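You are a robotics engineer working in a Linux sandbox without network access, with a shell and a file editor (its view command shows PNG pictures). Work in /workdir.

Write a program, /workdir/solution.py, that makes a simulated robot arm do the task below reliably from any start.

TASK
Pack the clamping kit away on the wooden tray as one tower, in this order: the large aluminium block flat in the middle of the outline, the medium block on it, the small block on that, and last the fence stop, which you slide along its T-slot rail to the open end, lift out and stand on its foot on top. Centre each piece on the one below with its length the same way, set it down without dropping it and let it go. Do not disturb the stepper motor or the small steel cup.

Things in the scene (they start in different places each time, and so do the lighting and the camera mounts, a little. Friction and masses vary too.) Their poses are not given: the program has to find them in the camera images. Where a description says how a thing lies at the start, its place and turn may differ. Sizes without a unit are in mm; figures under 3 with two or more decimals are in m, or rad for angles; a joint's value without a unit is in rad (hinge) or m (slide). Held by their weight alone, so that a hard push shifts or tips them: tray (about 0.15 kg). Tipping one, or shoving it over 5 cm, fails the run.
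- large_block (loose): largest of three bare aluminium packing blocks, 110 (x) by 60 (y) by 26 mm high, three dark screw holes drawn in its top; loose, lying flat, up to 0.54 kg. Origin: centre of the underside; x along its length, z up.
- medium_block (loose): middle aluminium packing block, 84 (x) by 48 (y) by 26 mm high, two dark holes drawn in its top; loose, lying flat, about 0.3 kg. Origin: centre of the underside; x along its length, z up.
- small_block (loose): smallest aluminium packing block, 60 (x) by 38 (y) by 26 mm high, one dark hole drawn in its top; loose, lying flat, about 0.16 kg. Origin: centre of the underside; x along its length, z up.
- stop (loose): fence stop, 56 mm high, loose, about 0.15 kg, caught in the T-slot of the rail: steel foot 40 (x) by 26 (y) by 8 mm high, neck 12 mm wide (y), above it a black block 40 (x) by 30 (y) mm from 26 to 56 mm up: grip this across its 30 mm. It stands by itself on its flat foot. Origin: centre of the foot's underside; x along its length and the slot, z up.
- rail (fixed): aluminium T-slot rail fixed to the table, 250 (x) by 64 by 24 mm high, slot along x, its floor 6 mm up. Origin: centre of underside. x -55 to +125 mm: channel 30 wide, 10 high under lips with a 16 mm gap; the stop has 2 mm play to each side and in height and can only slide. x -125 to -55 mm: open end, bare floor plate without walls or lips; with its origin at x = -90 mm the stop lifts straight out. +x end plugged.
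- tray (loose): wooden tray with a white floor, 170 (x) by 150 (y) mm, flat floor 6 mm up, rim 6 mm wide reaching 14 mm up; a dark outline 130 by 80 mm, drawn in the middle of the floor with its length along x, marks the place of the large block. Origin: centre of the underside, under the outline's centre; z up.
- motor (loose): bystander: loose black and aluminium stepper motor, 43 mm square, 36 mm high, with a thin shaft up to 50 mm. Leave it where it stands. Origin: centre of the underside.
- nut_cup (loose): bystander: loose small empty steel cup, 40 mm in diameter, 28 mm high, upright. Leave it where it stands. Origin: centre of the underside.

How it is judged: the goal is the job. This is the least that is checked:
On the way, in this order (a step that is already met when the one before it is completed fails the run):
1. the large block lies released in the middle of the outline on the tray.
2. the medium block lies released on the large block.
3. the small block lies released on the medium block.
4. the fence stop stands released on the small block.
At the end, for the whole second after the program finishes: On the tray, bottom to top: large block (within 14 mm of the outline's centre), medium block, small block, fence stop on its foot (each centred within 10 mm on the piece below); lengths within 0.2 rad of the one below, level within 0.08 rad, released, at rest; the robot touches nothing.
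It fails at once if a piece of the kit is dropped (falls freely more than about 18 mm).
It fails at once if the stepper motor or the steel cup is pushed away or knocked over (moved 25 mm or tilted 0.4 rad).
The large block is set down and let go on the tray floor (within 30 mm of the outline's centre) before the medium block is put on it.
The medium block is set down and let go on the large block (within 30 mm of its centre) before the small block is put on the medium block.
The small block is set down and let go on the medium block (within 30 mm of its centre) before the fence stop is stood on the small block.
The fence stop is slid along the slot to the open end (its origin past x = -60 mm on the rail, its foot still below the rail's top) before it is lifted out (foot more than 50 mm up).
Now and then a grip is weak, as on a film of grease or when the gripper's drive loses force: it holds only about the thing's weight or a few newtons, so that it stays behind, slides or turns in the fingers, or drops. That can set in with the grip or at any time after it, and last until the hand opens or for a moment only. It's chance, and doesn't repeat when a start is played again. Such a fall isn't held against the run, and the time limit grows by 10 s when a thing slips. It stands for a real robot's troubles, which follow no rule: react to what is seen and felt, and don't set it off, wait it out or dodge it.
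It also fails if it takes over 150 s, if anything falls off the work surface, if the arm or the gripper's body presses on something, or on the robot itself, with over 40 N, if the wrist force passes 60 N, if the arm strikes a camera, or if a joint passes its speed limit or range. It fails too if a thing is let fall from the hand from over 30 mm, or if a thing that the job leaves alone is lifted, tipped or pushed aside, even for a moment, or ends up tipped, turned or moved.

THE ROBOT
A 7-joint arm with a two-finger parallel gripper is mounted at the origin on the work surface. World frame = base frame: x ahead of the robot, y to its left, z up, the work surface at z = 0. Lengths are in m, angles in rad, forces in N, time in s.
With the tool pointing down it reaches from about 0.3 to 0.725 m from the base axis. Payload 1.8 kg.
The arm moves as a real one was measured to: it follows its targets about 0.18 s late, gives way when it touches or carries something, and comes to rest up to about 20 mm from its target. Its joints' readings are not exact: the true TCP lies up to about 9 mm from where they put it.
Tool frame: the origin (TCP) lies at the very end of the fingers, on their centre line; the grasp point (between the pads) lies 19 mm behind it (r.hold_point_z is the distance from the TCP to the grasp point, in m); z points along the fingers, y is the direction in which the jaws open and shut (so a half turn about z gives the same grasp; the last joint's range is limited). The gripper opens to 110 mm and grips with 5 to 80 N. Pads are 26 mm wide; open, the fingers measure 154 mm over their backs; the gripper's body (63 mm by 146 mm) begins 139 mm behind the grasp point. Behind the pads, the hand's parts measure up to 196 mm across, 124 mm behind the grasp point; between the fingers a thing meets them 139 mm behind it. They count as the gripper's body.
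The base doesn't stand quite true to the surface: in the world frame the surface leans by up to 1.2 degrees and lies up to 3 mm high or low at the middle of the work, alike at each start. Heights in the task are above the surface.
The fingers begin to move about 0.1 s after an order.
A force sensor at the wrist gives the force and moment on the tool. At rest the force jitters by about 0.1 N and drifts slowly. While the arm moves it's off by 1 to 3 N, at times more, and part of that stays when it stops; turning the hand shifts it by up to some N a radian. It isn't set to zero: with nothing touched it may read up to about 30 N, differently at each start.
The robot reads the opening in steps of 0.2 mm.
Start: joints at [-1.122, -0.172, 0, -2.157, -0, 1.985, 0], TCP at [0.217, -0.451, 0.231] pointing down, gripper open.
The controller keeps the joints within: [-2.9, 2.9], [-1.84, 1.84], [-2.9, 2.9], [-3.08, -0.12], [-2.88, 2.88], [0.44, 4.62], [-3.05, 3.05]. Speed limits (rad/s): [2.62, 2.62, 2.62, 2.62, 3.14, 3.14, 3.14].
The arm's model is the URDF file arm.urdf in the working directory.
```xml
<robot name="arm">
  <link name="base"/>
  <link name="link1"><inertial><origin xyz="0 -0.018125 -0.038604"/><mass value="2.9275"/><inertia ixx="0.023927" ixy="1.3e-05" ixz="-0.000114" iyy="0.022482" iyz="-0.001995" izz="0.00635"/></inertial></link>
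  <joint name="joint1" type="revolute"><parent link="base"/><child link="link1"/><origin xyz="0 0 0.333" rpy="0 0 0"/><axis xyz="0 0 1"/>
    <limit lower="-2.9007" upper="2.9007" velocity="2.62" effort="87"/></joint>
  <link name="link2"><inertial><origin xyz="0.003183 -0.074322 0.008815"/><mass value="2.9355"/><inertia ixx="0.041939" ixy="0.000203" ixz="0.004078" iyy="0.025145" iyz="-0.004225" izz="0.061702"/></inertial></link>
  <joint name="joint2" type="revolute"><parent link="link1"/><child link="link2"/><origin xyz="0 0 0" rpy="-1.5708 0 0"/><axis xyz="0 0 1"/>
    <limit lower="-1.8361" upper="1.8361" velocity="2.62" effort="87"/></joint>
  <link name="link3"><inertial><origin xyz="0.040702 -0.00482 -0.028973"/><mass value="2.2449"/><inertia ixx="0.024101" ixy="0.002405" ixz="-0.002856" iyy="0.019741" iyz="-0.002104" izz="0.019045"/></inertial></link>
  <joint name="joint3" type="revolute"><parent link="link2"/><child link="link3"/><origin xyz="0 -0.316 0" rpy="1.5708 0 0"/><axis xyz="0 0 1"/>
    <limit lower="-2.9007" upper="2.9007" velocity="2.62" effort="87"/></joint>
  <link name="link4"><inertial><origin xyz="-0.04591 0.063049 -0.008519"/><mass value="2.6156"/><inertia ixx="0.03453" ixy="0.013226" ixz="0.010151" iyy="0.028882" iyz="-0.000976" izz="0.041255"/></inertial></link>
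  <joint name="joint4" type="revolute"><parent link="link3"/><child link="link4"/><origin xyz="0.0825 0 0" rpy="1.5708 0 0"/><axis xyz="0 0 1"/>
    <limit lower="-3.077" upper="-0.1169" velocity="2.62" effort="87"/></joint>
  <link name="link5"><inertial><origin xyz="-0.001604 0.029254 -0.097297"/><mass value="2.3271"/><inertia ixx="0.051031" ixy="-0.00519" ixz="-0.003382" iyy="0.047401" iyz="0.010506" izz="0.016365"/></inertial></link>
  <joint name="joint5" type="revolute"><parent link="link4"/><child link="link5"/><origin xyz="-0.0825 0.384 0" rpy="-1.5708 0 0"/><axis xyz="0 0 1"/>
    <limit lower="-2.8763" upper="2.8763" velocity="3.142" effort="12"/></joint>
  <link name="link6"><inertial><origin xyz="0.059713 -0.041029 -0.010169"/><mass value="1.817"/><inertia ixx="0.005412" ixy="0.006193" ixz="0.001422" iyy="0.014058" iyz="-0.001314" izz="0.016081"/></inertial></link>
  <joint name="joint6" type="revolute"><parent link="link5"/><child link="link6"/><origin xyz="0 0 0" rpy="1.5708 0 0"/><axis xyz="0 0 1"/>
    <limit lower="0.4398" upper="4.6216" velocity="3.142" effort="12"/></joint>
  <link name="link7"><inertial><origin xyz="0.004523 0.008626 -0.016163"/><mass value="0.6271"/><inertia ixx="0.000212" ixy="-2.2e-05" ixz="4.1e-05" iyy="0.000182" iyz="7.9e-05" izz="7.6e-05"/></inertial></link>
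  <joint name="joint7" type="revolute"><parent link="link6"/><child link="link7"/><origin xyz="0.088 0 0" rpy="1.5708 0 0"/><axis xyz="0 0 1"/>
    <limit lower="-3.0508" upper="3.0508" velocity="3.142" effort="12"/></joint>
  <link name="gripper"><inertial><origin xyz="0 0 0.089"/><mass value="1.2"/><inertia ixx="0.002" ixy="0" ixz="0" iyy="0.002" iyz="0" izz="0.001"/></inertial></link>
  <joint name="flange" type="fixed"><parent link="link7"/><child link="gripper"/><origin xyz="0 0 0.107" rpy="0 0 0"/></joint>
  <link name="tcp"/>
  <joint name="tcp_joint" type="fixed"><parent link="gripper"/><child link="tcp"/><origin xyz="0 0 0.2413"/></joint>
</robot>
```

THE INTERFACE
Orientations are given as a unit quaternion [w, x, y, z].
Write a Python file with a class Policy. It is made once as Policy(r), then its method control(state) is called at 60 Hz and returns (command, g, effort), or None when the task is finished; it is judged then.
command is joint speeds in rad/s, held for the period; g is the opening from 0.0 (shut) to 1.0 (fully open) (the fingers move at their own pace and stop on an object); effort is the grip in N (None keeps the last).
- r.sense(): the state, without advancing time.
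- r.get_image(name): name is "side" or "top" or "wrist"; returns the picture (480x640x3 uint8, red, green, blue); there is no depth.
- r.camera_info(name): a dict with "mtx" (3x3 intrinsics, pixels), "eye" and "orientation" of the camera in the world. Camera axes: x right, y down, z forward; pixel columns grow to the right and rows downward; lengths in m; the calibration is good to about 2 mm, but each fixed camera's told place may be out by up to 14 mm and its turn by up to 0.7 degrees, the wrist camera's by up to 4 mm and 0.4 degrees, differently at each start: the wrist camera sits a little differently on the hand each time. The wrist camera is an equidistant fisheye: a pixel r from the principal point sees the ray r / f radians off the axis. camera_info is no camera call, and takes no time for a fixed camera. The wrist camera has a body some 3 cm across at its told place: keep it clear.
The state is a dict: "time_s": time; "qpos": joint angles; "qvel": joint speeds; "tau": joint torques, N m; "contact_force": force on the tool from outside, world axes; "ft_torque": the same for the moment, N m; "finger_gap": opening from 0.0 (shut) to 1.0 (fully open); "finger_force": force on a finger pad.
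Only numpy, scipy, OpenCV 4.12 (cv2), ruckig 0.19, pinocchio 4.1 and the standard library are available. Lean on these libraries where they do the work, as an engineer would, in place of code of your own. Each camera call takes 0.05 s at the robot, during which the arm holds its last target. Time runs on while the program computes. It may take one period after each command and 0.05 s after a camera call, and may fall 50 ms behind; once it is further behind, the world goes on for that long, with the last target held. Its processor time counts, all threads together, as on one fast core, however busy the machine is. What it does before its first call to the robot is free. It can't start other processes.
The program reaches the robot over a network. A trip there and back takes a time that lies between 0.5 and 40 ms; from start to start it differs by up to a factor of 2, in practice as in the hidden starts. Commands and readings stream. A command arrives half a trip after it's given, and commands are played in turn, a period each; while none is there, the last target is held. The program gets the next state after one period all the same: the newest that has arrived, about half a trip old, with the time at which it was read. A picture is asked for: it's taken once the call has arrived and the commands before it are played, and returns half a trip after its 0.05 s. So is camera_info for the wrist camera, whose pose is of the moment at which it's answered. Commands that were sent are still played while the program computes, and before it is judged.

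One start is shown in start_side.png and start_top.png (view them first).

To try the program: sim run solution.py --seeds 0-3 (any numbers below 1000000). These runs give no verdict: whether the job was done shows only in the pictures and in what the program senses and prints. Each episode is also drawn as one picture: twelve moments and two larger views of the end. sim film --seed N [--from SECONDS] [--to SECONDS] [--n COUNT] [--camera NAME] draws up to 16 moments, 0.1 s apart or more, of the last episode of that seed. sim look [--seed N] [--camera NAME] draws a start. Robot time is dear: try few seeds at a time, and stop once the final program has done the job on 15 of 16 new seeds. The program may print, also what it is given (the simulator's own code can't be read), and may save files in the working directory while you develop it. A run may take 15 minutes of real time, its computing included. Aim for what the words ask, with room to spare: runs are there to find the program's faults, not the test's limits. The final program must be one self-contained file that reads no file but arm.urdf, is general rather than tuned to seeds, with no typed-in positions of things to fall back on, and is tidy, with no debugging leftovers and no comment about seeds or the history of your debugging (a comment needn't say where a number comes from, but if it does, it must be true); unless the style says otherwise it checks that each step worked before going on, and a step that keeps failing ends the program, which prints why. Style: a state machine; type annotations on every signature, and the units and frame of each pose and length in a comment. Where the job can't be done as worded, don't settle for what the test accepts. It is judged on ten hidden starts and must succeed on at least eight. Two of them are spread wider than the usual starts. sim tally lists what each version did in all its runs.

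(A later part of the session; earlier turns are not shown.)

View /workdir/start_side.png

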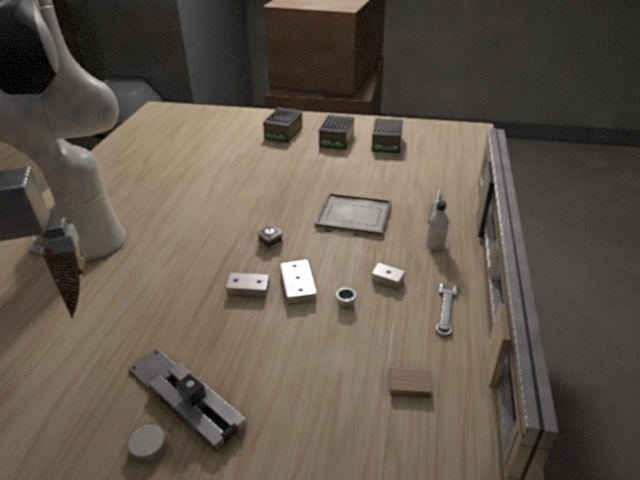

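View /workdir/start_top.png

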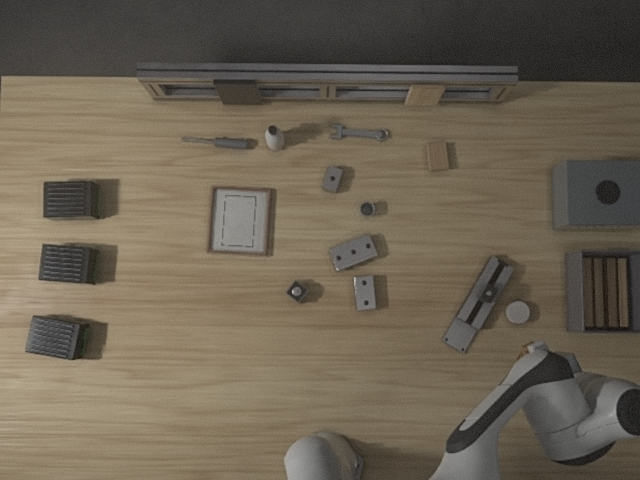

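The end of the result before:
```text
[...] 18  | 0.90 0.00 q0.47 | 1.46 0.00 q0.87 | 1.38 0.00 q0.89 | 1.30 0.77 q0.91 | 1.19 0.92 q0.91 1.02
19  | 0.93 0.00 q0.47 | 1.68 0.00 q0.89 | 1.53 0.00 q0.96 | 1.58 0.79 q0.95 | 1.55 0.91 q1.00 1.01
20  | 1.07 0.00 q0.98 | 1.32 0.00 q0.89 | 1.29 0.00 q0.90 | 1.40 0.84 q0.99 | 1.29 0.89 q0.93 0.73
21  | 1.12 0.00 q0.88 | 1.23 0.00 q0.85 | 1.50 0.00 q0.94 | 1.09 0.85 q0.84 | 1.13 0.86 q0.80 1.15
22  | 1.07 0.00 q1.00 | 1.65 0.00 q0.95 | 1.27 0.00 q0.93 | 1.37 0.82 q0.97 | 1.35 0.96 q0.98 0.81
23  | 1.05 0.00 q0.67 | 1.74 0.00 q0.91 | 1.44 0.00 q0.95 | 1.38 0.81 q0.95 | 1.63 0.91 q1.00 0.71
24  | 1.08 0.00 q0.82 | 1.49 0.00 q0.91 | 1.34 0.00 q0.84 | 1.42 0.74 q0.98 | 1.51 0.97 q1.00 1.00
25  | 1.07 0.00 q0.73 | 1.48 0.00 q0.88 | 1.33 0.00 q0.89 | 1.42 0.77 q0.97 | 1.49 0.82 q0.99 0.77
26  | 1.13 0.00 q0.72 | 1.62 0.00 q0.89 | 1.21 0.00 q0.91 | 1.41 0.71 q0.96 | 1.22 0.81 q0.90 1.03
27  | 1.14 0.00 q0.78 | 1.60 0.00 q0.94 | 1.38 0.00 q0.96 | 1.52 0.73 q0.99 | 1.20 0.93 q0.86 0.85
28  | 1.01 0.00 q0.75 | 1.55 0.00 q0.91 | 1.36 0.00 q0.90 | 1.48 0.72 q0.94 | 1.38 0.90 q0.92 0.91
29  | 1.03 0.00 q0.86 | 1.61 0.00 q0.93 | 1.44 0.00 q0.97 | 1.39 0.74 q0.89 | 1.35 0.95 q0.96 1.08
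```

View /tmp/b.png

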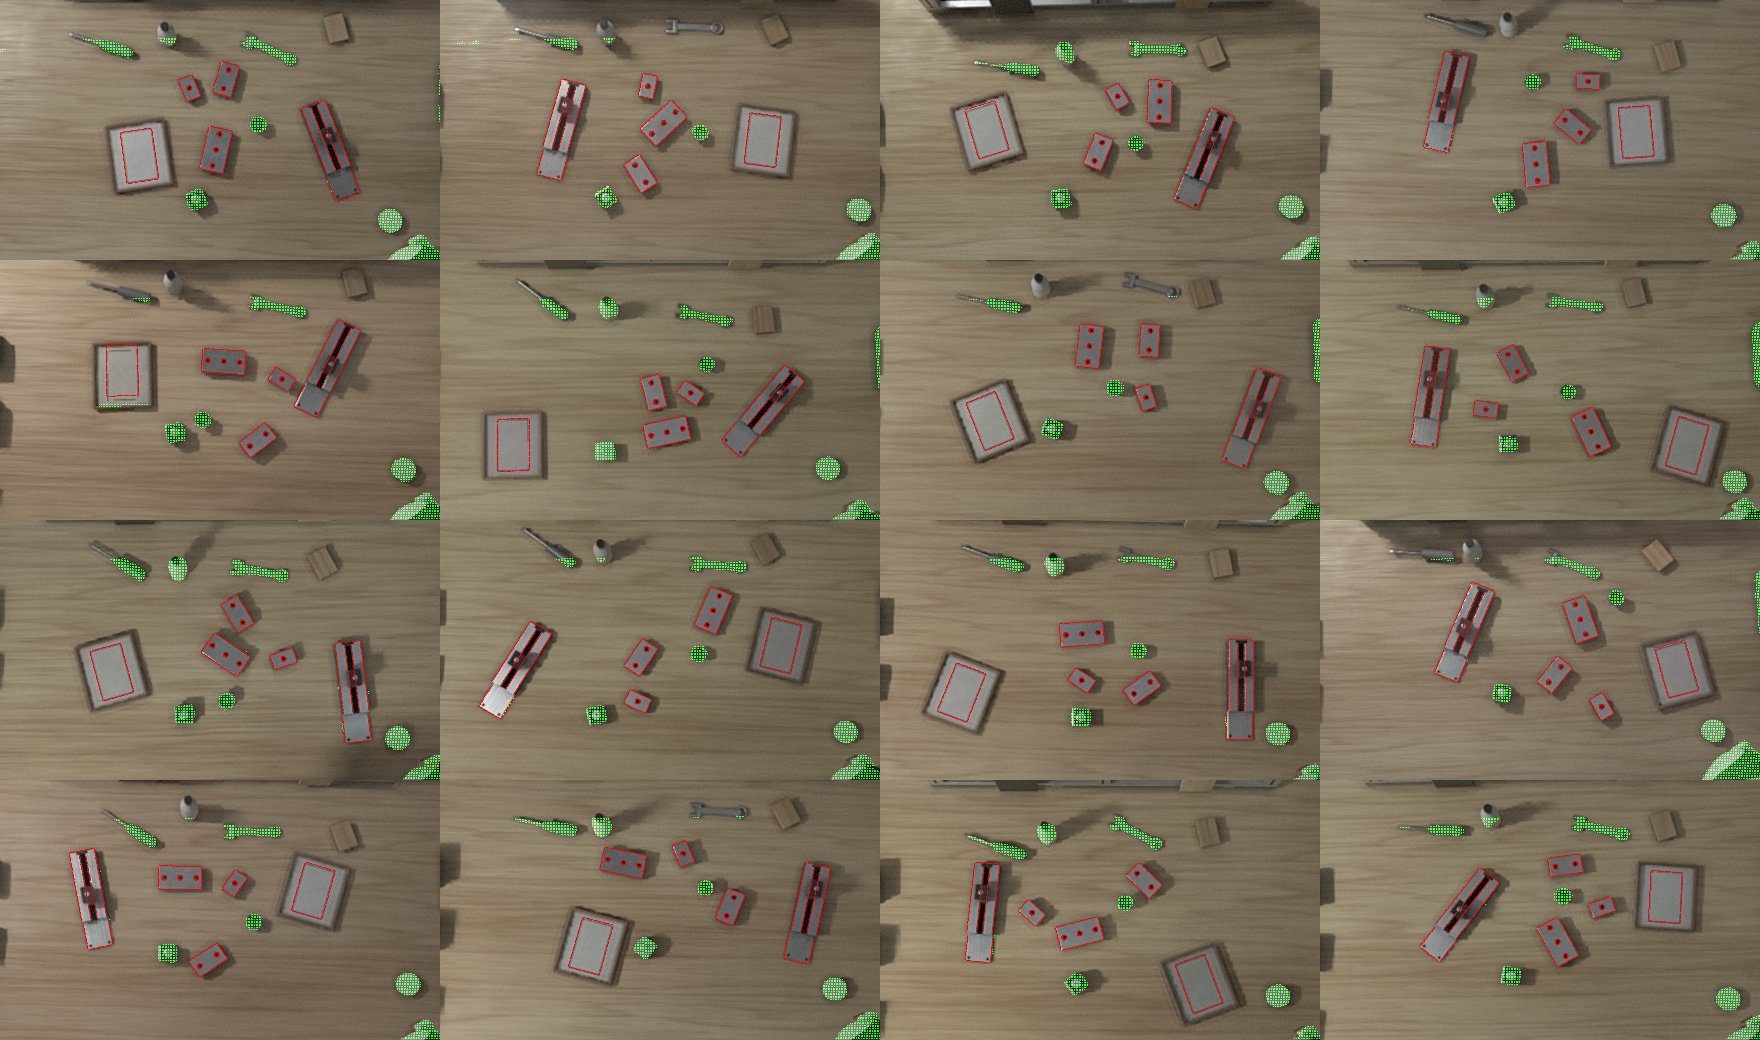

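```bash
cd /workdir; python3 - <<'E'
s=open('/workdir/dev/p1.py').read()
s=s.replace('''yaws: Array, count: int = 1) -> list[tuple[float, Pose]]:
        """The best few distinct matches, as (score, pose in the world), over the yaws (rad, world)."""''','''yaws: Array, count: int, within: float = np.inf) -> list[tuple[float, Pose]]:
        """The best count distinct matches, as (score, pose in the world).

        Tries the yaws (rad, world) at every cell up to within (m) from the middle.
        """''')
s=s.replace("        matches = []\n","        best[np.linalg.norm(self.points - self.centre, axis=2) > within] = -1\n        matches = []\n")
s=s.replace("self.cell, self.height = cell, centre[2]","self.centre, self.cell = np.array(centre), cell").replace("np.full_like(x, self.height)","np.full_like(x, centre[2])")
s=s.replace("local, model.length, model.width) < 0.005]","local, model.length, model.width) < model.rim + 0.005]")
s=s.replace("spread: Sequence[float]) -> tuple[float, Pose]:","spread: Sequence[float],\n             reaches: Sequence[float] = (6.0, 4.0, 3.0, 2.0, 2.0)) -> tuple[float, Pose]:")
s=s.replace("of its top face.\n","of its top face;\n    reaches (px) is how far edges are looked for in each round.\n").replace("for reach in (6.0, 4.0, 3.0, 2.0, 2.0):  # px","for reach in reaches:")
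s=s.replace("from dataclasses import dataclass, field","from dataclasses import dataclass")
s+='''

def locate(view: View, model: Model, guess: Pose, within: float, turn: float,
           spread: Sequence[float]) -> tuple[float, Pose]:
    """Search up to within (m) and turn (rad) around guess (world) and refine; returns as fit_pose."""
    half = np.hypot(model.length, model.width) / 2 + 0.01 + within
    plan = Plan(view, guess[:3, 3] + (0, 0, model.top), (half, half), 0.002 if half > 0.1 else 0.0012)
    yaws = yaw_of(guess) + np.linspace(-turn, turn, 2 * int(turn * model.length / 0.005) + 3)
    fits = []
    for score, pose in plan.search(model, yaws, 2, within):
        quality, pose = fit_pose(view, model, pose, spread)
        fits.append((quality + score, quality, pose))
    return max(fits, key=lambda fit: fit[0])[1:]
'''
open('/workdir/dev/p1.py','w').write(s)
E
cat > dev/p2.py <<'E'


# --------------------------------------------------------------------------------------------- arm

DT = 1 / 60                 # s, control period
MAX_OPENING = 0.110         # m
GRIP_FORCE = 60.0           # N
FLIP = np.diag([1.0, -1.0, -1.0, 1.0])  # tool frame <-> hand frame

# The "hand frame" sits at the fingertips with z up the fingers and y along the jaws' travel, so that
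# it is level when the tool points down. A hand "place" is x, y, z (m), yaw, pitch (rad) in the world.
Steps = Generator[None, None, Any]  # a behaviour that yields once per control period


def place_pose(place: Array) -> Pose:
    """The hand frame's pose (world) for a hand place."""
    return make_pose(place[:3], place[3], place[4])


def easy_yaw(yaw: float, xy: Array) -> float:
    """yaw (rad, world) or its half turn, whichever keeps the last joint nearer its middle at xy (m, world)."""
    bearing = float(np.arctan2(xy[1], xy[0]))
    return bearing + wrap_half(yaw - bearing)


def within_reach(xy: Array) -> Array:
    """The point nearest to xy (m, world) that the hand reaches comfortably."""
    radius = np.linalg.norm(xy)
    return xy * np.clip(radius, 0.29, 0.73) / radius


def bowed_path(start: Array, end: Array, bow: float, s: Array | float) -> Array:
    """Hand places at shares s of the way from start to end, on an arc bow (m) to the left of the line."""
    step, s = end - start, np.asarray(s)[..., None]
    left = np.array([-step[1], step[0], 0, 0, 0]) / max(np.hypot(step[0], step[1]), 1e-6)
    return start + s * step + 4 * s * (1 - s) * bow * left


class Arm:
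    """Steers the hand frame along smooth paths, making up for the arm's lag, sag and friction."""

    LEAD = 0.13          # s of velocity feed-forward
    DELAY = 5            # periods by which the joints then still trail their reference
    KP, KI = 0.7, 4.5    # joint feedback: 1, 1/s
    MAX_SPEED = 2.2      # rad/s
    COMPLIANCE = 0.001   # m/N, while yielding
    FORCE_NOISE = 3.0    # N

    def __init__(self, urdf: str) -> None:
        self.model = pin.buildModelFromUrdf(urdf)
        self.data = self.model.createData()
        self.tcp = self.model.getFrameId("tcp")
        self.opening = MAX_OPENING        # m, ordered
        self.yielding = False             # give way to contact forces rather than push through
        self.rest_force = np.zeros(3)     # N, world: the sensor's reading at the last tare
        self.forces: deque[Array] = deque(maxlen=4)
        self.references: deque[Array] = deque(maxlen=self.DELAY)

    def read(self, state: dict[str, Any]) -> None:
        """Take in the robot's newest state."""
        self.q, self.qvel = np.array(state["qpos"]), np.array(state["qvel"])
        self.gap = state["finger_gap"] * MAX_OPENING  # m
        self.pad_force = state["finger_force"]        # N
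        self.forces.append(np.array(state["contact_force"]))
        self.pose, self.jacobian = self.kinematics(self.q)  # hand frame in the world
        if not self.references:
            self.references.append(self.q)
            self.target, self.integral = self.q.copy(), np.zeros(7)
            self.place = np.r_[self.pose[:3, 3], yaw_of(self.pose), 0.0]  # where the hand should be now

    def kinematics(self, q: Array) -> tuple[Pose, Array]:
        """The hand frame's pose (world) at joints q (rad), and its Jacobian with a row that holds joint 3."""
        jacobian = pin.computeFrameJacobian(self.model, self.data, q, self.tcp, pin.LOCAL_WORLD_ALIGNED)
        pose = pin.updateFramePlacement(self.model, self.data, self.tcp).homogeneous @ FLIP
        return pose, np.vstack([jacobian, np.eye(7)[2]])

    def joint_speeds(self) -> Array:
        """This period's command (rad/s) to follow self.place."""
        goal, last = place_pose(self.place), self.references[-1]
        q = last
        for _ in range(2):
            pose, jacobian = self.kinematics(q)
            miss = np.r_[goal[:3, 3] - pose[:3, 3], pin.log3(goal[:3, :3] @ pose[:3, :3].T), -q[2]]
            q = q + np.linalg.solve(jacobian.T @ jacobian + 1e-4 * np.eye(7), jacobian.T @ miss)
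        q = np.clip(q, self.model.lowerPositionLimit + 0.06, self.model.upperPositionLimit - 0.06)
        error = self.references[0] - self.q
        self.references.append(q)
        if self.yielding:
            force = self.force()
            give = self.COMPLIANCE * (force - np.clip(force, -self.FORCE_NOISE, self.FORCE_NOISE))
            error = error + np.linalg.solve(self.jacobian, np.r_[give, np.zeros(4)])
        self.integral = np.clip(self.integral + self.KI * DT * np.clip(error, -0.012, 0.012), -0.09, 0.09)
        wanted = q + self.LEAD * (q - last) / DT + self.KP * error + self.integral
        speeds = np.clip((wanted - self.target) / DT, -self.MAX_SPEED, self.MAX_SPEED)
        self.target = self.target + speeds * DT
        return speeds

    def force(self) -> Array:
        """Force on the hand (N, world) since the last tare."""
        return np.mean(self.forces, axis=0) - self.rest_force

    def tare(self) -> None:
        self.rest_force = np.mean(self.forces, axis=0)

    def wait(self, seconds: float) -> Steps:
        for _ in range(round(seconds / DT)):
            yield

    def settle(self, tolerance: float = 0.0015) -> Steps:
        """Wait, for 1.2 s at most, until the hand rests within tolerance (m) of its place."""
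        calm = 0
        for _ in range(round(1.2 / DT)):
            near = np.linalg.norm(self.pose[:3, 3] - self.place[:3]) < tolerance
            calm = calm + 1 if near and np.abs(self.qvel).max() < 0.02 else 0
            if calm == 5:
                return
            yield

    def move(self, end: Sequence[float], speed: float = 0.45, bow: float = 0.0,
             abort: Callable[[], bool] = lambda: False) -> Steps:
        """Move to the hand place end at up to speed (m/s), on an arc of bow (m); False if abort cut it short."""
        start, end = self.place.copy(), np.array(end, float)
        span = max(np.hypot(np.linalg.norm(end[:3] - start[:3]), 3 * bow),
                   0.3 * abs(end[3] - start[3]), 0.6 * abs(end[4] - start[4]), 1e-4)  # m, or its worth in turning
        planner, plan, result = ruckig.Ruckig(1, DT), ruckig.InputParameter(1), ruckig.OutputParameter(1)
        plan.target_position = [span]
        plan.max_velocity, plan.max_acceleration, plan.max_jerk = [speed], [0.9], [5.0]
        completed, working = True, True
        while working:
            if completed and abort():
                completed = False
                plan.control_interface = ruckig.ControlInterface.Velocity
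                plan.max_acceleration, plan.max_jerk = [1.5], [20.0]
            working = planner.update(plan, result) == ruckig.Result.Working
            result.pass_to_input(plan)
            self.place = bowed_path(start, end, bow, result.new_position[0] / span)
            yield
        return completed

    def move_to_height(self, z: float, speed: float = 0.3, abort: Callable[[], bool] = lambda: False) -> Steps:
        """Move straight up or down to z (m, world); returns as move."""
        return (yield from self.move(np.r_[self.place[:2], z, self.place[3:]], speed, abort=abort))

    def touch_down(self, slow_below: float, lowest: float) -> Steps:
        """Lower the hand, slowly from slow_below on, until it meets something; False if it reaches lowest.

        Both heights are in m in the world.
        """
        self.tare()
        self.yielding = True

        def pressing() -> bool:
            return bool(self.force()[2] > 4.0)

        while True:
            fast = self.place[2] > slow_below + 0.001
            arrived = yield from self.move_to_height(slow_below if fast else lowest, 0.06 if fast else 0.02, pressing)
            if arrived and fast:
                continue
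            yield from self.wait(0.15)
            if self.force()[2] > 2.5:
                self.place[2] = self.pose[2, 3]
                return True
            if arrived:
                return False

    def set_jaws(self, opening: float) -> Steps:
        """Order the opening (m) and wait until the fingers have stopped, there or on something."""
        self.opening = float(np.clip(opening, 0, MAX_OPENING))
        gaps: deque[float] = deque(maxlen=6)
        yield from self.wait(0.18)
        for _ in range(round(1.5 / DT)):
            gaps.append(self.gap)
            if len(gaps) == gaps.maxlen and np.ptp(gaps) < 0.0003:
                return
            yield


# ---------------------------------------------------------------------------------------- planning

PAD_WIDTH = 0.026    # m
TIP_HEIGHT = 0.004   # m, fingertips above a block's underside when it is gripped
STOP_TIP_HEIGHT = 0.030  # m, fingertips above the stop's underside when it is gripped


@dataclass(frozen=True)
class Grasp:
    """How to grip a piece."""
    pose: Pose      # the hand frame in the piece's frame
    span: float     # m, between the pads once gripped
    opening: float  # m, on the way down


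def outline_points(model: Model, pose: Pose) -> Array:
    """Points (n, 2; m, world) around a thing that lies at pose (world)."""
    edges = rect_edges(model.length + 2 * model.rim, model.width + 2 * model.rim, model.top, ANY_STEP)
    return transform(pose, edges[:, :3])[:, :2]


def choose_grasp(model: Model, pose: Pose, kit: Array, bystanders: Array) -> Grasp:
    """The grasp of the piece at pose (world) that best trades room for the fingers against balance.

    kit and bystanders are points (n, 2; m, world) on what lies around.
    """
    options = []
    height = STOP_TIP_HEIGHT if model is STOP else TIP_HEIGHT
    for turn, span, extent in ((0.0, model.width, model.length), (np.pi / 2, model.length, model.width)):
        if span > MAX_OPENING - 0.02:
            continue
        slack = max(extent / 2 - 0.020, 0.0)
        for shift in np.linspace(-slack, slack, 2 * int(slack / 0.004) + 1) if slack > 0.004 else (0.0,):
            grip = make_pose((0, 0, height), turn) @ make_pose((shift, 0, 0))
            hand = pose @ grip
            to_hand = np.linalg.inv(make_pose(hand[:3, 3], yaw_of(hand)))
            around = [points @ to_hand[:2, :2].T + to_hand[:2, 3] for points in (kit, bystanders)]
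            around = [np.abs(points[np.linalg.norm(points, axis=1) < 0.13]) for points in around]
            for play in (0.010, 0.007, 0.005, 0.0035):  # m between each pad and the piece
                cost = 0.35 * abs(shift) + 0.005 * turn + 150 * (0.010 - play) ** 2
                # The fingers taper: thin beside a block, thicker where only tall things can meet them.
                for thickness, weights in ((0.010, (2.0, 4.0)), (0.022, (0.4, 1.0)), (0.042, (0.0, 0.15))):
                    for points, weight in zip(around, weights):
                        room = box_distance(points - (0, span / 2 + play + thickness / 2), PAD_WIDTH, thickness)
                        cost += weight * (0.007 - room.min(initial=0.007))
                options.append((cost, Grasp(grip, span, span + 2 * play)))
    return min(options, key=lambda option: option[0])[1]


def choose_bow(start: Array, end: Array, model: Model, bystanders: Array) -> float:
    """The arc (m) between two hand places that carries the piece least over the bystanders (n, 2; m, world)."""
    tree = cKDTree(bystanders)
    margin = model.length / 2 + 0.03
    ends = np.linalg.norm([start[:2], end[:2]], axis=1)

    def cost(bow: float) -> float:
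        path = bowed_path(start, end, bow, np.linspace(0, 1, 40))[:, :2]
        radius = np.linalg.norm(path, axis=1)
        if radius.min() < min(0.31, ends.min()) - 1e-6 or radius.max() > max(0.68, ends.max()) + 1e-6:
            return 100 + abs(bow)
        overlap = np.maximum(1 - tree.query(path[1:])[0] / margin, 0)
        return float(np.linalg.norm(np.diff(path, axis=0), axis=1) @ (1 + 12 * overlap))

    return min(np.linspace(-0.4, 0.4, 17) * np.linalg.norm(end[:2] - start[:2]), key=cost)


# ----------------------------------------------------------------------------------- state machine

class State(Enum):
    SURVEY = auto()     # map the bench with the top camera
    CALIBRATE = auto()  # find out where the wrist camera sits on the hand
    FIND_STOP = auto()  # measure the rail and the stop in it
    APPROACH = auto()   # hover over the piece and measure it
    GRASP = auto()      # go down and grip it
    SLIDE = auto()      # slide the stop to the rail's open end
    LIFT = auto()       # lift a little and see that the piece came along
    CARRY = auto()      # bring it to the tower and measure the top of that
    PLACE = auto()      # centre it, set it down and let go
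    VERIFY = auto()     # see that it lies as it should
    LET_GO = auto()     # put down a piece that is badly held
    SEARCH = auto()     # look for a piece that is not where it was
    DONE = auto()


class TaskFailed(Exception):
    """A step keeps failing, or the job cannot be finished."""


HOVER = 0.115         # m, fingertips above the bench when looking at a piece
CARRY_HEIGHT = 0.075  # m, a carried piece's underside above the bench
OPEN_END = -0.090     # m, rail frame: where the stop lifts out
MAX_RETRIES = 5       # per piece
GOOD_FIT = 0.55       # share of a model's edges that must be matched
# How far a guess may be out: m along and rad about the thing's own x, y and z.
LYING = (0.01, 0.01, 0.008, 0.012, 0.012, 0.1)
STACKED = (0.01, 0.01, 0.002, 0.012, 0.012, 0.1)
FALLEN = (0.01, 0.01, 0.015, 0.15, 0.15, 0.1)


class Policy:
    """Runs the state machine: each state is a behaviour that returns the next state."""

    def __init__(self, r: Any) -> None:
        self.robot = r
        self.arm = Arm("arm.urdf")
        self.poses: dict[Model, Pose] = {}   # world: where each thing was last seen
        self.measured: set[Model] = set()    # things whose pose comes from the wrist camera
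        self.bystanders = np.zeros((0, 2))   # m, world: points on everything that is not of the kit
        self.bench = 0.0                     # m, world: height of the bench where the work is
        self.camera_shift = np.zeros(3)      # m, hand frame: wrist camera's true less its told place
        self.level = 1                       # index in TOWER of the piece being worked on
        self.retries = 0
        self.grasp = Grasp(np.eye(4), 0.0, MAX_OPENING)
        self.held = np.eye(4)                # the gripped piece in the hand frame
        self.steps = self.run()

    def control(self, state: dict[str, Any]) -> tuple[Array, float, float] | None:
        self.arm.read(state)
        try:
            next(self.steps)
        except StopIteration:
            return None
        return self.arm.joint_speeds(), self.arm.opening / MAX_OPENING, GRIP_FORCE

    def run(self) -> Steps:
        behaviours = {State.SURVEY: self.survey, State.CALIBRATE: self.calibrate, State.FIND_STOP: self.find_stop,
                      State.APPROACH: self.approach, State.GRASP: self.grip, State.SLIDE: self.slide,
                      State.LIFT: self.lift, State.CARRY: self.carry, State.PLACE: self.place,
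                      State.VERIFY: self.verify, State.LET_GO: self.let_go, State.SEARCH: self.search}
        self.state = State.SURVEY
        try:
            while self.state is not State.DONE:
                self.state = yield from behaviours[self.state]()
            print("The tower stands.")
        except TaskFailed as failure:
            print(f"Giving up in {self.state.name}: {failure}")
        yield from self.arm.wait(0.3)

    def retry(self, state: State, reason: str) -> State:
        """Count a failed step and go on with state, unless this piece has failed too often."""
        self.retries += 1
        if self.retries > MAX_RETRIES:
            raise TaskFailed(f"{self.piece.name}: {reason}, after {MAX_RETRIES} retries")
        print(f"{self.piece.name}: {reason}; going on with {state.name}")
        return state

    @property
    def piece(self) -> Model:
        return TOWER[self.level]

    @property
    def support(self) -> Model:
        return TOWER[self.level - 1]

    # ---- looking

    def shoot(self, name: str) -> View:
        """A picture from the named camera, posed as the robot tells it."""
        image, info = self.robot.get_image(name), self.robot.camera_info(name)
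        turn = Rotation.from_quat(np.roll(info["orientation"], -1)).as_matrix()
        pose = pin.SE3(turn, np.array(info["eye"], float)).homogeneous
        return View(image, np.array(info["mtx"]), pose, name == "wrist")

    def look(self) -> View:
        """A wrist picture with the camera's place corrected and the hand's own parts masked."""
        view, hand = self.shoot("wrist"), self.arm.pose
        view.pose[:3, 3] += hand[:3, :3] @ self.camera_shift
        for side in (-1, 1):
            finger = [(x * PAD_WIDTH / 2, side * (self.arm.gap / 2 + y), z) for x in (-1, 1)
                      for y, z in ((0, 0), (0.003, 0), (0, 0.13), (0.045, 0.13))]
            view.hide(transform(hand, np.array(finger)))
        view.clear[int(0.85 * len(view.clear)):] = 0  # the gripper's body
        return view

    def measure(self, view: View, model: Model, within: float, turn: float, spread: Sequence[float] = LYING) -> bool:
        """Update a thing's pose from a search up to within (m) and turn (rad) around it; False if unseen."""
        quality, pose = locate(view, model, self.poses[model], within, turn, spread)
        if quality < GOOD_FIT:
            return False
        if model not in self.measured:
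            # The top camera is out by much the same for everything, so the rest of its map moves along.
            shift = pose[:3, 3] - self.poses[model][:3, 3]
            for other in self.poses.keys() - self.measured:
                self.poses[other][:3, 3] += shift
            self.bystanders += shift[:2]
            self.bench = pose[2, 3]
            self.measured.add(model)
        self.poses[model] = pose
        return True

    def measure_held(self, view: View, thorough: bool) -> Pose | None:
        """The piece in the hand frame, or None; a thorough look allows for its having slid or turned."""
        hand = self.arm.pose
        lengthwise = abs(self.held[0, 0]) > abs(self.held[0, 1])
        spread = (0.01, 0.003, 0.003, 0.01, 0.06, 0.02) if lengthwise else (0.003, 0.01, 0.003, 0.06, 0.01, 0.02)
        quality, pose = fit_pose(view, self.piece, hand @ self.held, spread)
        if thorough and quality < 0.75:
            pads = make_pose((0, 0, 0.012))
            guesses = [hand @ pads @ make_pose((x, 0, z), 0, pitch) @ np.linalg.inv(pads) @ self.held
                       for pitch in np.arange(-0.9, 0.91, 0.15) for z in (0, -0.006, -0.012, -0.018)
                       for x in (-0.005, 0, 0.005)]
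            guesses.sort(key=lambda guess: -find_edges(view, self.piece, guess, 3.0)[2].sum())
            fits = [(quality, pose)] + [fit_pose(view, self.piece, guess, spread) for guess in guesses[:8]]
            quality, pose = max(fits, key=lambda fit: fit[0])
        return np.linalg.inv(hand) @ pose if quality > GOOD_FIT else None

    def has_moved(self, held: Pose | None) -> bool:
        """Whether the piece, seen at held (hand frame), is no longer where it was in the hand."""
        if held is None:
            return True
        change = np.linalg.inv(self.held) @ held
        return bool(np.linalg.norm(change[:3, 3]) > 0.006 or tilt_of(change) > 0.1)

    def jaws_empty(self) -> bool:
        return bool(self.arm.gap < self.grasp.span - 0.008)

    def stop_on_rail(self) -> Array:
        """The stop's origin (m) in the rail's frame."""
        return (np.linalg.inv(self.poses[RAIL]) @ self.poses[STOP])[:3, 3]

    def stop_in_slot(self) -> bool:
        x, y, z = self.stop_on_rail()
        return bool(OPEN_END + 0.006 < x < RAIL.length / 2 and abs(y) < 0.01 and z < 0.018)

    def seat(self) -> Pose:
        """Where the piece belongs (world): on the middle of its support's top."""
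        return self.poses[self.support] @ make_pose((0, 0, self.support.top))

    def on_tower(self) -> bool:
        return bool(np.linalg.norm(self.poses[self.piece][:3, 3] - self.seat()[:3, 3]) < 0.025)

    # ---- moving

    def hand_over(self, pose: Pose, z: float) -> Array:
        """The upright hand place over pose (world), lined up with it, at height z (m, world)."""
        return np.r_[pose[:2, 3], z, easy_yaw(yaw_of(pose), pose[:2, 3]), 0.0]

    def travel(self, end: Array) -> Steps:
        """Bring the empty hand, wide open, to the hand place end, clear of everything on the bench."""
        arm = self.arm
        arm.yielding = False
        clear = min(end[2], self.bench + HOVER)
        if arm.place[2] < clear - 0.005:
            yield from arm.move_to_height(clear)
        arm.opening = MAX_OPENING
        yield from arm.move(end)
        yield from arm.settle(0.003)

    def release(self) -> Steps:
        """Open the jaws just clear of the piece and draw them back along the fingers."""
        arm = self.arm
        yield from arm.set_jaws(self.grasp.opening)
        arm.yielding = False
        yield from arm.move(arm.place + np.r_[0.05 * place_pose(arm.place)[:3, 2], 0, 0], 0.25)

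    def plan_grasp(self) -> None:
        pose = self.poses[self.piece]
        others = [outline_points(model, at) for model, at in self.poses.items()
                  if model is not self.piece and at[2, 3] + model.top + model.rim > pose[2, 3] + 0.002]
        if self.piece is STOP:
            self.grasp = Grasp(make_pose((0, 0, STOP_TIP_HEIGHT)), STOP.width, STOP.width + 0.024)
        else:
            self.grasp = choose_grasp(self.piece, pose, np.vstack([np.zeros((0, 2)), *others]), self.bystanders)

    # ---- states

    def survey(self) -> Steps:
        for _ in range(3):
            yield
            view = self.shoot("top")
            plan = Plan(view, (0.5, 0.0, 0.02), (0.36, 0.68), 0.004)
            missing = []
            for model in (TRAY, RAIL, LARGE, MEDIUM, SMALL):
                fits = []
                for score, pose in plan.search(model, np.arange(0, model.symmetry, 0.016 / model.length), 3):
                    quality, pose = fit_pose(view, model, pose, (0.003, 0.003, 0.001, 0.001, 0.001, 0.05), (2.0, 2.0))
                    fits.append((score + 0.5 * quality, pose))
                score, self.poses[model] = max(fits, key=lambda fit: fit[0])
                plan.erase(model, self.poses[model])
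                if score < 0.85:
                    missing.append(model.name)
            if not missing:
                rest = cv2.morphologyEx((plan.features[0] > 0.3).astype(np.uint8), cv2.MORPH_OPEN, np.ones((2, 2)))
                self.bystanders = plan.points[rest > 0, :2] - plan.cell / 2
                return State.CALIBRATE
        raise TaskFailed(f"the top camera does not show the {', '.join(missing)}")

    def calibrate(self) -> Steps:
        """See the first piece with the hand turned two ways: the camera's offset turns with the hand."""
        self.plan_grasp()
        end = self.hand_over(self.poses[self.piece] @ self.grasp.pose, self.bench + HOVER + 0.025)
        aside = -np.copysign(np.pi / 2, end[3] - np.arctan2(end[1], end[0]))
        seen, turns = [], []
        for turn in (aside, 0.0):
            yield from self.travel(np.r_[self.poses[self.piece][:2, 3], end[2], end[3] + turn, 0.0])
            if not self.measure(self.look(), self.piece, 0.045, 0.12):
                return self.retry(State.CALIBRATE, "not seen from the wrist")
            seen.append(self.poses[self.piece][:2, 3])
            turns.append(self.arm.pose[:2, :2])
        self.camera_shift[:2] = np.clip(np.linalg.solve(turns[0] - turns[1], seen[1] - seen[0]), -0.007, 0.007)
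        return State.APPROACH

    def find_stop(self) -> Steps:
        yield from self.travel(self.hand_over(self.poses[RAIL], self.bench + HOVER + 0.035))
        view = self.look()
        if not self.measure(view, RAIL, 0.035, 0.05):
            return self.retry(State.FIND_STOP, "the rail is not seen from the wrist")
        self.poses[STOP] = self.poses[RAIL] @ make_pose((0.02, 0, 0.006))
        self.measured.add(STOP)
        if not self.measure(view, STOP, 0.1, 0.05, STACKED) or not self.stop_in_slot():
            return self.retry(State.FIND_STOP, "not seen in the rail")
        return State.APPROACH

    def approach(self) -> Steps:
        self.plan_grasp()
        pose = self.poses[self.piece]
        height = max(self.bench + HOVER, pose[2, 3] + self.piece.top + 0.05)
        yield from self.travel(self.hand_over(pose @ self.grasp.pose, height))
        spread = STACKED if self.piece is STOP else FALLEN if tilt_of(pose) > 0.08 else LYING
        if not self.measure(self.look(), self.piece, 0.025, 0.15, spread):
            return self.retry(State.SEARCH, "not where it was")
        return State.GRASP

    def grip(self) -> Steps:
        arm, piece = self.arm, self.piece
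        arm.opening = self.grasp.opening
        pose = self.poses[piece]
        yaw = arm.place[3] + wrap_half(yaw_of(pose @ self.grasp.pose) - arm.place[3])
        above = pose[2, 3] + piece.top + 0.018
        yield from arm.move(np.r_[(pose @ self.grasp.pose)[:2, 3], above, yaw, 0.0], 0.3)
        yield from arm.settle()
        quality, closer = fit_pose(self.look(), piece, pose, STACKED)
        if quality > GOOD_FIT:
            self.poses[piece] = pose = closer
        hand = pose @ self.grasp.pose
        yield from arm.move(np.r_[hand[:2, 3], above - 0.005, yaw + wrap_half(yaw_of(hand) - yaw), 0.0], 0.1)
        yield from arm.settle(0.001)

        feel_bench = piece is not STOP and abs(pose[2, 3] - self.bench) < 0.012 and tilt_of(pose) < 0.08
        touched = yield from arm.touch_down(hand[2, 3] + 0.004, hand[2, 3] - (0.016 if feel_bench else 0.0))
        if touched and arm.place[2] > hand[2, 3] + 0.009:
            yield from arm.move_to_height(above)
            return self.retry(State.APPROACH, "the fingers met something on the way down")
        if touched:
            if feel_bench:
                self.bench = pose[2, 3] = arm.place[2]
            yield from arm.move_to_height(arm.place[2] + TIP_HEIGHT, 0.05)
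            yield from arm.settle(0.001)
        yield from arm.set_jaws(0.0)
        yield from arm.wait(0.1)
        self.held = np.linalg.inv(arm.pose) @ pose
        self.held[1, 3] = 0.0
        held = self.measure_held(self.look(), thorough=tilt_of(pose) > 0.08)
        if abs(arm.gap - self.grasp.span) > 0.006 or held is None:
            yield from self.release()
            return self.retry(State.APPROACH, f"not gripped properly (jaws {arm.gap * 1000:.0f} mm apart)")
        self.held = held
        return State.SLIDE if piece is STOP and self.stop_in_slot() else State.LIFT

    def slide(self) -> Steps:
        arm = self.arm
        step = (OPEN_END - self.stop_on_rail()[0]) * self.poses[RAIL][:3, 0]
        arm.tare()
        free = yield from arm.move(arm.place + np.r_[step, 0, 0], 0.08,
                                   abort=lambda: np.linalg.norm(arm.force()) > 25 or self.jaws_empty())
        yield from arm.settle(0.003)
        held = self.measure_held(self.look(), thorough=False)
        self.poses[STOP] = arm.pose @ self.held
        if not free or self.has_moved(held):
            arm.place[:3] = arm.pose[:3, 3]
            yield from self.release()
            return self.retry(State.SEARCH, "it jammed or stayed behind in the slot")
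        if self.stop_in_slot():
            return self.retry(State.SLIDE, "not at the open end yet")
        return State.LIFT

    def lift(self) -> Steps:
        arm = self.arm
        self.poses[self.piece] = arm.pose @ self.held
        arm.tare()
        free = yield from arm.move_to_height(arm.place[2] + 0.014, 0.08, lambda: arm.force()[2] < -20)
        arm.yielding = not free
        yield from arm.settle(0.004)
        if not free or self.jaws_empty() or self.has_moved(self.measure_held(self.look(), thorough=False)):
            return self.retry(State.LET_GO, "it did not come up with the hand")
        return State.CARRY

    def carry(self) -> Steps:
        arm, seat = self.arm, self.seat()
        height = max(self.bench + CARRY_HEIGHT, seat[2, 3] + 0.025) - self.held[2, 3]
        yaw = easy_yaw(yaw_of(seat) - yaw_of(self.held), seat[:2, 3])
        back = max(0.083, (self.piece.length + self.support.length) / 2 - 0.02)  # m, to see past the piece
        end = np.r_[within_reach(seat[:2, 3] - back * np.array([np.cos(yaw), np.sin(yaw)])), height, yaw, 0.0]
        bow = choose_bow(arm.place, end, self.piece, self.bystanders)
        if (yield from arm.move_to_height(height, 0.25, self.jaws_empty)):
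            if (yield from arm.move(end, 0.35, bow, self.jaws_empty)):
                yield from arm.settle(0.003)
        if self.jaws_empty():
            return self.lost()
        view = self.look()
        held = self.measure_held(view, thorough=True)
        if held is None:
            return self.retry(State.LET_GO, "cannot make out how it lies in the hand")
        self.held = held
        view.hide(transform(arm.pose @ held, box_corners(self.piece.length + 0.004, self.piece.width + 0.004,
                                                         0.0, self.piece.top)))
        first = self.support not in self.measured
        if not self.measure(view, self.support, 0.04 if first else 0.015, 0.12, LYING if first else STACKED):
            return self.retry(State.CARRY, f"the {self.support.name} is not seen")
        return State.PLACE

    def lost(self) -> State:
        """The piece has fallen from the hand."""
        self.poses[self.piece] = self.arm.pose @ self.held
        self.poses[self.piece][2, 3] = self.bench
        return self.retry(State.SEARCH, "it slipped out of the fingers")

    def hand_at(self, seat: Pose) -> Array:
        """The hand place that puts the held piece level at seat (world)."""
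        up = self.held[:3, 2]
        pitch = -np.arctan2(up[0], up[2])
        pitch = pitch if abs(pitch) > 0.05 else 0.0
        levelled = make_pose((0, 0, 0), 0, pitch) @ self.held
        yaw = self.arm.place[3] + wrap_half(yaw_of(seat) - yaw_of(levelled) - self.arm.place[3])
        return np.r_[seat[:3, 3] - transform(make_pose((0, 0, 0), yaw), levelled[:3, 3]), yaw, pitch]

    def place(self) -> Steps:
        arm = self.arm
        for _ in range(3):
            end = self.hand_at(self.seat())
            if (yield from arm.move(end + (0, 0, 0.015, 0, 0), 0.2, abort=self.jaws_empty)):
                yield from arm.settle(0.001)
            if self.jaws_empty():
                return self.lost()
            held = self.measure_held(self.look(), thorough=True)
            if held is not None:
                self.held = held
            if np.all(np.abs(self.hand_at(self.seat()) - end) < (0.0015, 0.0015, 0.006, 0.03, 0.07)):
                break
        yield from arm.touch_down(end[2] + 0.007, end[2] - 0.012)
        if self.jaws_empty():
            return self.lost()
        self.poses[self.piece] = arm.pose @ self.held
        yield from self.release()
        return State.VERIFY

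    def verify(self) -> Steps:
        arm, piece, seat = self.arm, self.piece, self.seat()
        self.poses[piece] = make_pose(np.r_[self.poses[piece][:2, 3], seat[2, 3]], yaw_of(self.poses[piece]))
        height = max(arm.place[2], self.bench + HOVER, seat[2, 3] + piece.top + 0.04)
        yield from self.travel(np.r_[arm.place[:2], height, arm.place[3], 0.0])
        if not self.measure(self.look(), piece, 0.015, 0.15, STACKED):
            return self.retry(State.SEARCH, "not seen on the tower")
        miss = np.linalg.inv(seat) @ self.poses[piece]
        off, turn = np.linalg.norm(miss[:2, 3]), abs(wrap_half(yaw_of(miss)))
        if off > 0.006 or turn > 0.08:
            return self.retry(State.APPROACH, f"it lies {off * 1000:.1f} mm and {turn:.2f} rad off")
        print(f"{piece.name} is on the {self.support.name}, {off * 1000:.1f} mm and {turn:.3f} rad off")
        if piece is STOP:
            return State.DONE
        self.level, self.retries = self.level + 1, 0
        return State.FIND_STOP if self.piece is STOP else State.APPROACH

    def let_go(self) -> Steps:
        arm = self.arm
        floor = self.poses[self.piece][2, 3] - self.held[2, 3]
        yield from arm.touch_down(floor + 0.02, floor)
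        yield from self.release()
        return State.SEARCH

    def search(self) -> Steps:
        arm, piece = self.arm, self.piece
        spot = self.poses[piece][:2, 3]
        bearing = np.arctan2(spot[1], spot[0])
        for turn, back in ((0.0, 0.08), (1.3, 0.08), (-1.3, 0.08), (0.0, 0.2)):
            heading = np.array([np.cos(bearing + turn), np.sin(bearing + turn)])
            yield from self.travel(np.r_[within_reach(spot - back * heading), self.bench + 0.16, bearing + turn, 0.0])
            view = self.look()
            fits = []
            for z in (self.bench, self.seat()[2, 3]):
                plan = Plan(view, np.r_[spot, z + piece.top], (0.2, 0.2), 0.002)
                for _, pose in plan.search(piece, np.arange(0, np.pi, 0.007 / piece.length), 4):
                    fits.append(fit_pose(view, piece, pose, FALLEN))
            quality, pose = max(fits, key=lambda fit: fit[0])
            if quality > 0.7:
                self.poses[piece] = pose
                return State.APPROACH
        raise TaskFailed(f"the {piece.name} cannot be found")
E
cat > dev/wrap.py <<'E'


import pickle,os,sys
_P=Policy;_fit=fit_pose;_loc=locate
np.set_printoptions(precision=4,suppress=True,linewidth=200)
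class Policy(_P):
    def __init__(s,r):
        super().__init__(r);s.L=[];s.S=[];s.last=None;s.t=0;s.ev=[];s.id=None
    def note(s,*a):
        s.ev.append('%6.2f '%s.t+' '.join(str(x) for x in a))
    def shoot(s,name):
        im,info=s.robot.get_image(name),s.robot.camera_info(name)
        class R:
            get_image=staticmethod(lambda n:im);camera_info=staticmethod(lambda n:info)
        r=s.robot;s.robot=R;v=super().shoot(name);s.robot=r
        if s.id is None: s.id='%05d'%(int(abs(info['eye'][0]*1e6))%100000);print('id',s.id)
        s.S.append(dict(t=s.t,name=name,im=im,K=v.matrix,pose=v.pose,hand=s.arm.pose.copy(),gap=s.arm.gap,state=s.state.name,level=s.level,fits=[],clear=v.clear));return v
    def measure(s,v,m,*a):
        g=s.poses[m].copy();ok=super().measure(v,m,*a);T=s.poses[m]
        q=_fit(v,m,T,(1e-5,)*6,(2.,))[0]
        s.S[-1]['fits'].append((m.name,T.copy()))
        s.note('  #%d'%(len(s.S)-1),m.name,ok,'q%.2f'%q,T[:3,3],pin.rpy.matrixToRpy(T[:3,:3]).round(3),'d',((T-g)[:3,3]*1e3).round(1));return ok
    def measure_held(s,v,thorough):
        T=super().measure_held(v,thorough)
        if T is None: s.note('  #%d held None'%(len(s.S)-1),s.arm.gap);return T
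        q=_fit(v,s.piece,s.arm.pose@T,(1e-5,)*6,(2.,))[0]
        s.S[-1]['fits'].append((s.piece.name,s.arm.pose@T))
        s.note('  #%d held q%.2f'%(len(s.S)-1,q),(T[:3,3]*1e3).round(1),pin.rpy.matrixToRpy(T[:3,:3]).round(3),'gap %.1f pad %.1f'%(s.arm.gap*1e3,s.arm.pad_force));return T
    def retry(s,st,why):
        s.note('RETRY',why);print('t=%.1f'%s.t,end=' ');return super().retry(st,why)
    def control(s,st):
        s.t=st['time_s']
        try: o=super().control(st)
        except Exception:
            import traceback;traceback.print_exc(file=sys.stdout);o=None
        a=s.arm
        if s.state!=s.last:
            s.last=s.state;x=''
            if s.state.name=='GRASP': x=(s.grasp.pose[:3,3].round(3).tolist(),round(yaw_of(s.grasp.pose),2),round(s.grasp.opening-s.grasp.span,3),(s.camera_shift*1e3).round(1).tolist())
            s.note(s.state.name,s.piece.name,'bench %.4f'%s.bench,x)
        s.L.append(np.r_[s.t,s.state.value,a.place,a.pose[:3,3],st['contact_force'],a.gap,a.pad_force,a.q,a.references[0],st['ft_torque']])
        if o is None:
            for x in s.S: x['im']=cv2.imencode('.png',x['im'])[1];x['clear']=cv2.imencode('.png',x['clear'])[1]
            pickle.dump((np.array(s.L),s.S),open(f'dev/data/{s.id}.pkl','wb'))
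        if o is None or len(s.L)%600==0: open(f'dev/data/{s.id}.txt','w').write('\n'.join(s.ev)+'\n')
        return o
E
cat > dev/mk.sh <<'E'
cd /workdir; cat solution.py dev/wrap.py > dev/dbg.py
E
cat dev/p1.py dev/p2.py > solution.py; sh dev/mk.sh; sim run dev/dbg.py --seeds 0; cat dev/data/*.txt
```

```text
seed 0: ran (111.02 s, 2.33 s of it while the program computed)
  peaks (forces smoothed over 0.04 s; joint_speed as a share of its limit): {'wrist_N': 15.85, 'joint_speed': 0.5}
  printed:
    id 48685
    large block is on the tray, 2.0 mm and 0.004 rad off
    medium block is on the large block, 2.9 mm and 0.007 rad off
    small block is on the medium block, 1.2 mm and 0.008 rad off
    t=92.7 fence stop: it lies 6.1 mm and 0.06 rad off; going on with APPROACH
    fence stop is on the small block, 4.7 mm and 0.011 rad off
    The tower stands.
seed 0 drawn, picture: /workdir/pics/film_2_0.png
1 run
  0.00 SURVEY large block bench 0.0000 
  0.02 CALIBRATE large block bench 0.0000 
  2.83   #1 large block True q1.00 [ 0.5107 -0.1081  0.0011] [-0.006 -0.001  0.574] d [-3.2 -4.2  7.1]
  4.68   #2 large block True q1.00 [ 0.5088 -0.1142  0.0003] [-0.001 -0.004  0.577] d [-1.9 -6.1 -0.7]
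  4.68 APPROACH large block bench 0.0011 
  6.14   #3 large block True q1.00 [ 0.5127 -0.1116  0.0003] [-0.004 -0.004  0.577] d [3.9 2.6 0. ]
  6.14 GRASP large block bench 0.0011 ([0.0, 0.0, 0.004], 0.0, 0.02, [4.5, -0.4, 0.0])
 12.61   #5 held q0.94 [ 1.1 -0.8 -7.3] [-0.009 -0.018  0.003] gap 57.3 pad 59.9
 12.61 LIFT large block bench 0.0058 
 13.67   #6 held q0.94 [ 1.  -0.6 -7.6] [-0.006 -0.017  0.003] gap 57.3 pad 59.9
 13.67 CARRY large block bench 0.0058 
 16.73   #7 held q0.91 [ 1.5 -0.2 -7.2] [-0.004 -0.019  0.006] gap 57.3 pad 59.9
 16.73   #7 tray True q1.00 [ 0.5471 -0.362   0.0024] [-0.006 -0.011  0.185] d [  4.5  -6.7 -18.2]
 16.73 PLACE large block bench 0.0024 
 19.02   #8 held q0.95 [ 0.7 -0.6 -7.3] [-0.004 -0.009  0.006] gap 57.3 pad 59.9
 21.26 VERIFY large block bench 0.0024 
 23.06   #9 large block True q0.96 [ 0.546  -0.3636  0.0075] [ 0.003 -0.017  0.18 ] d [ 0.6 -1.5 -0.9]
 23.06 APPROACH medium block bench 0.0024 
 25.64   #10 medium block True q0.96 [0.67   0.0609 0.0027] [-0.004  0.004  2.823] d [-4.6  4.6 19.8]
 25.64 GRASP medium block bench 0.0027 ([0.0, 0.0, 0.004], 0.0, 0.02, [4.5, -0.4, 0.0])
 32.43   #12 held q0.86 [ 0.5 -0.7 -4.9] [-0.01   0.029 -3.139] gap 45.5 pad 60.0
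 32.43 LIFT medium block bench 0.0079 
 33.63   #13 held q0.78 [ 0.6 -0.6 -5. ] [-0.011  0.032 -3.139] gap 45.5 pad 60.0
 33.63 CARRY medium block bench 0.0079 
 37.52   #14 held q0.76 [-1.1 -0.2 -7.6] [-0.011  0.029 -3.134] gap 45.5 pad 60.0
 37.52   #14 large block True q1.00 [ 0.5471 -0.3629  0.0083] [ 0.004 -0.003  0.181] d [1.1 0.7 0.9]
 37.52 PLACE medium block bench 0.0079 
 39.69   #15 held q0.79 [ 1.4 -0.4 -3.1] [-0.01   0.063 -3.127] gap 45.5 pad 60.0
 41.58   #16 held q0.87 [-1.  -0.1 -6.8] [-0.012  0.027 -3.136] gap 45.5 pad 60.0
 43.46   #17 held q0.84 [-1.6 -0.2 -7.9] [-0.012  0.013 -3.135] gap 45.5 pad 60.0
 45.81 VERIFY medium block bench 0.0079 
 47.56   #18 medium block True q0.91 [ 0.5484 -0.3656  0.0319] [-0.001  0.011 -2.967] d [ 0.5 -1.3 -2.4]
 47.56 APPROACH small block bench 0.0079 
 50.16   #19 small block True q0.95 [ 0.597  -0.0027 -0.0013] [-0.001  0.006  1.101] d [ 1.  -1.2 -4. ]
 50.16 GRASP small block bench -0.0013 ([0.0, 0.0, 0.004], 0.0, 0.02, [4.5, -0.4, 0.0])
 56.92   #21 held q0.93 [ 2.4 -0.8 -3.8] [-0.002 -0.013  0.017] gap 35.5 pad 59.7
 56.92 LIFT small block bench 0.0071 
 58.40   #22 held q0.94 [ 2.2 -1.  -3.8] [-0.004 -0.003  0.021] gap 35.5 pad 59.7
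 58.40 CARRY small block bench 0.0071 
 61.80   #23 held q0.94 [ 1.9 -0.6 -6.3] [-0.003 -0.051  0.011] gap 35.5 pad 59.7
 61.80   #23 medium block True q0.90 [ 0.5506 -0.365   0.0342] [-0.001  0.002 -2.968] d [2.2 0.7 2.3]
 61.80 PLACE small block bench 0.0071 
 63.99   #24 held q0.99 [ 1.7 -0.1 -7.2] [-0.003 -0.038  0.009] gap 35.5 pad 59.7
 66.31 VERIFY small block bench 0.0071 
 67.54   #25 small block True q0.96 [ 0.5498 -0.366   0.0572] [ 0.    -0.011  0.182] d [-0.3 -2.  -3. ]
 67.54 FIND_STOP fence stop bench 0.0071 
 70.95   #26 rail True q0.91 [0.4776 0.3903 0.005 ] [ 0.006 -0.012 -0.384] d [2.1 1.3 4.1]
 70.95   #26 fence stop True q0.67 [0.5272 0.3695 0.0107] [-0.    -0.    -0.381] d [ 31.1 -13.4  -0.5]
 70.95 APPROACH fence stop bench 0.0050 
 72.86   #27 fence stop True q0.73 [0.5265 0.3692 0.0101] [-0.001  0.001 -0.376] d [-0.7 -0.3 -0.6]
 72.86 GRASP fence stop bench 0.0050 ([0.0, 0.0, 0.03], 0.0, 0.024, [4.5, -0.4, 0.0])
 77.69   #29 held q0.73 [ -0.8   0.1 -31.4] [-0.001 -0.009  0.   ] gap 27.6 pad 60.0
 77.69 SLIDE fence stop bench 0.0050 
 80.28   #30 held q0.73 [ -0.7  -0.1 -31.2] [-0.     0.001  0.006] gap 27.6 pad 60.0
 80.28 LIFT fence stop bench 0.0050 
 81.51   #31 held q0.71 [ -0.9   0.1 -32. ] [ 0.    -0.012  0.013] gap 27.6 pad 60.0
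 81.51 CARRY fence stop bench 0.0050 
 86.52   #32 held q0.77 [-10.3  -0.7 -40.6] [0.    0.099 0.009] gap 27.6 pad 60.0
 86.52   #32 small block True q0.93 [ 0.5523 -0.3661  0.0567] [0.001 0.    0.176] d [ 2.4 -0.1 -0.5]
 86.52 PLACE fence stop bench 0.0050 
 88.60   #33 held q0.78 [-11.3  -0.4 -40.4] [0.001 0.112 0.012] gap 27.6 pad 60.0
 90.97 VERIFY fence stop bench 0.0050 
 92.73   #34 fence stop True q0.83 [ 0.5584 -0.366   0.0845] [0.    0.005 0.116] d [6.8 0.7 1.8]
 92.73 RETRY it lies 6.1 mm and 0.06 rad off
 92.73 APPROACH fence stop bench 0.0050 
 94.13   #35 fence stop True q0.82 [ 0.5592 -0.3664  0.0862] [0.    0.004 0.114] d [ 0.8 -0.4  1.6]
 94.13 GRASP fence stop bench 0.0050 ([0.0, 0.0, 0.03], 0.0, 0.024, [4.5, -0.4, 0.0])
 98.34   #37 held q0.72 [ -1.6  -0.8 -32.6] [0.004 0.012 0.005] gap 27.6 pad 59.9
 98.34 LIFT fence stop bench 0.0050 
 99.46   #38 held q0.75 [ -3.   -1.1 -32.3] [ 0.003  0.037 -0.   ] gap 28.7 pad 19.6
 99.46 CARRY fence stop bench 0.0050 
101.72   #39 held q0.81 [-12.1  -0.1 -39.8] [0.004 0.142 0.005] gap 28.7 pad 19.6
101.72   #39 small block True q0.96 [ 0.5519 -0.3657  0.0559] [ 0.001 -0.001  0.175] d [-0.4  0.4 -0.8]
101.72 PLACE fence stop bench 0.0050 
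103.89   #40 held q0.82 [-13.1   0.2 -39.9] [0.005 0.156 0.006] gap 28.7 pad 19.6
106.67 VERIFY fence stop bench 0.0050 
108.36   #41 fence stop True q0.84 [ 0.5563 -0.3672  0.0842] [0.001 0.004 0.164] d [ 4.5 -0.6  2.2]
108.36 DONE fence stop bench 0.0050
```

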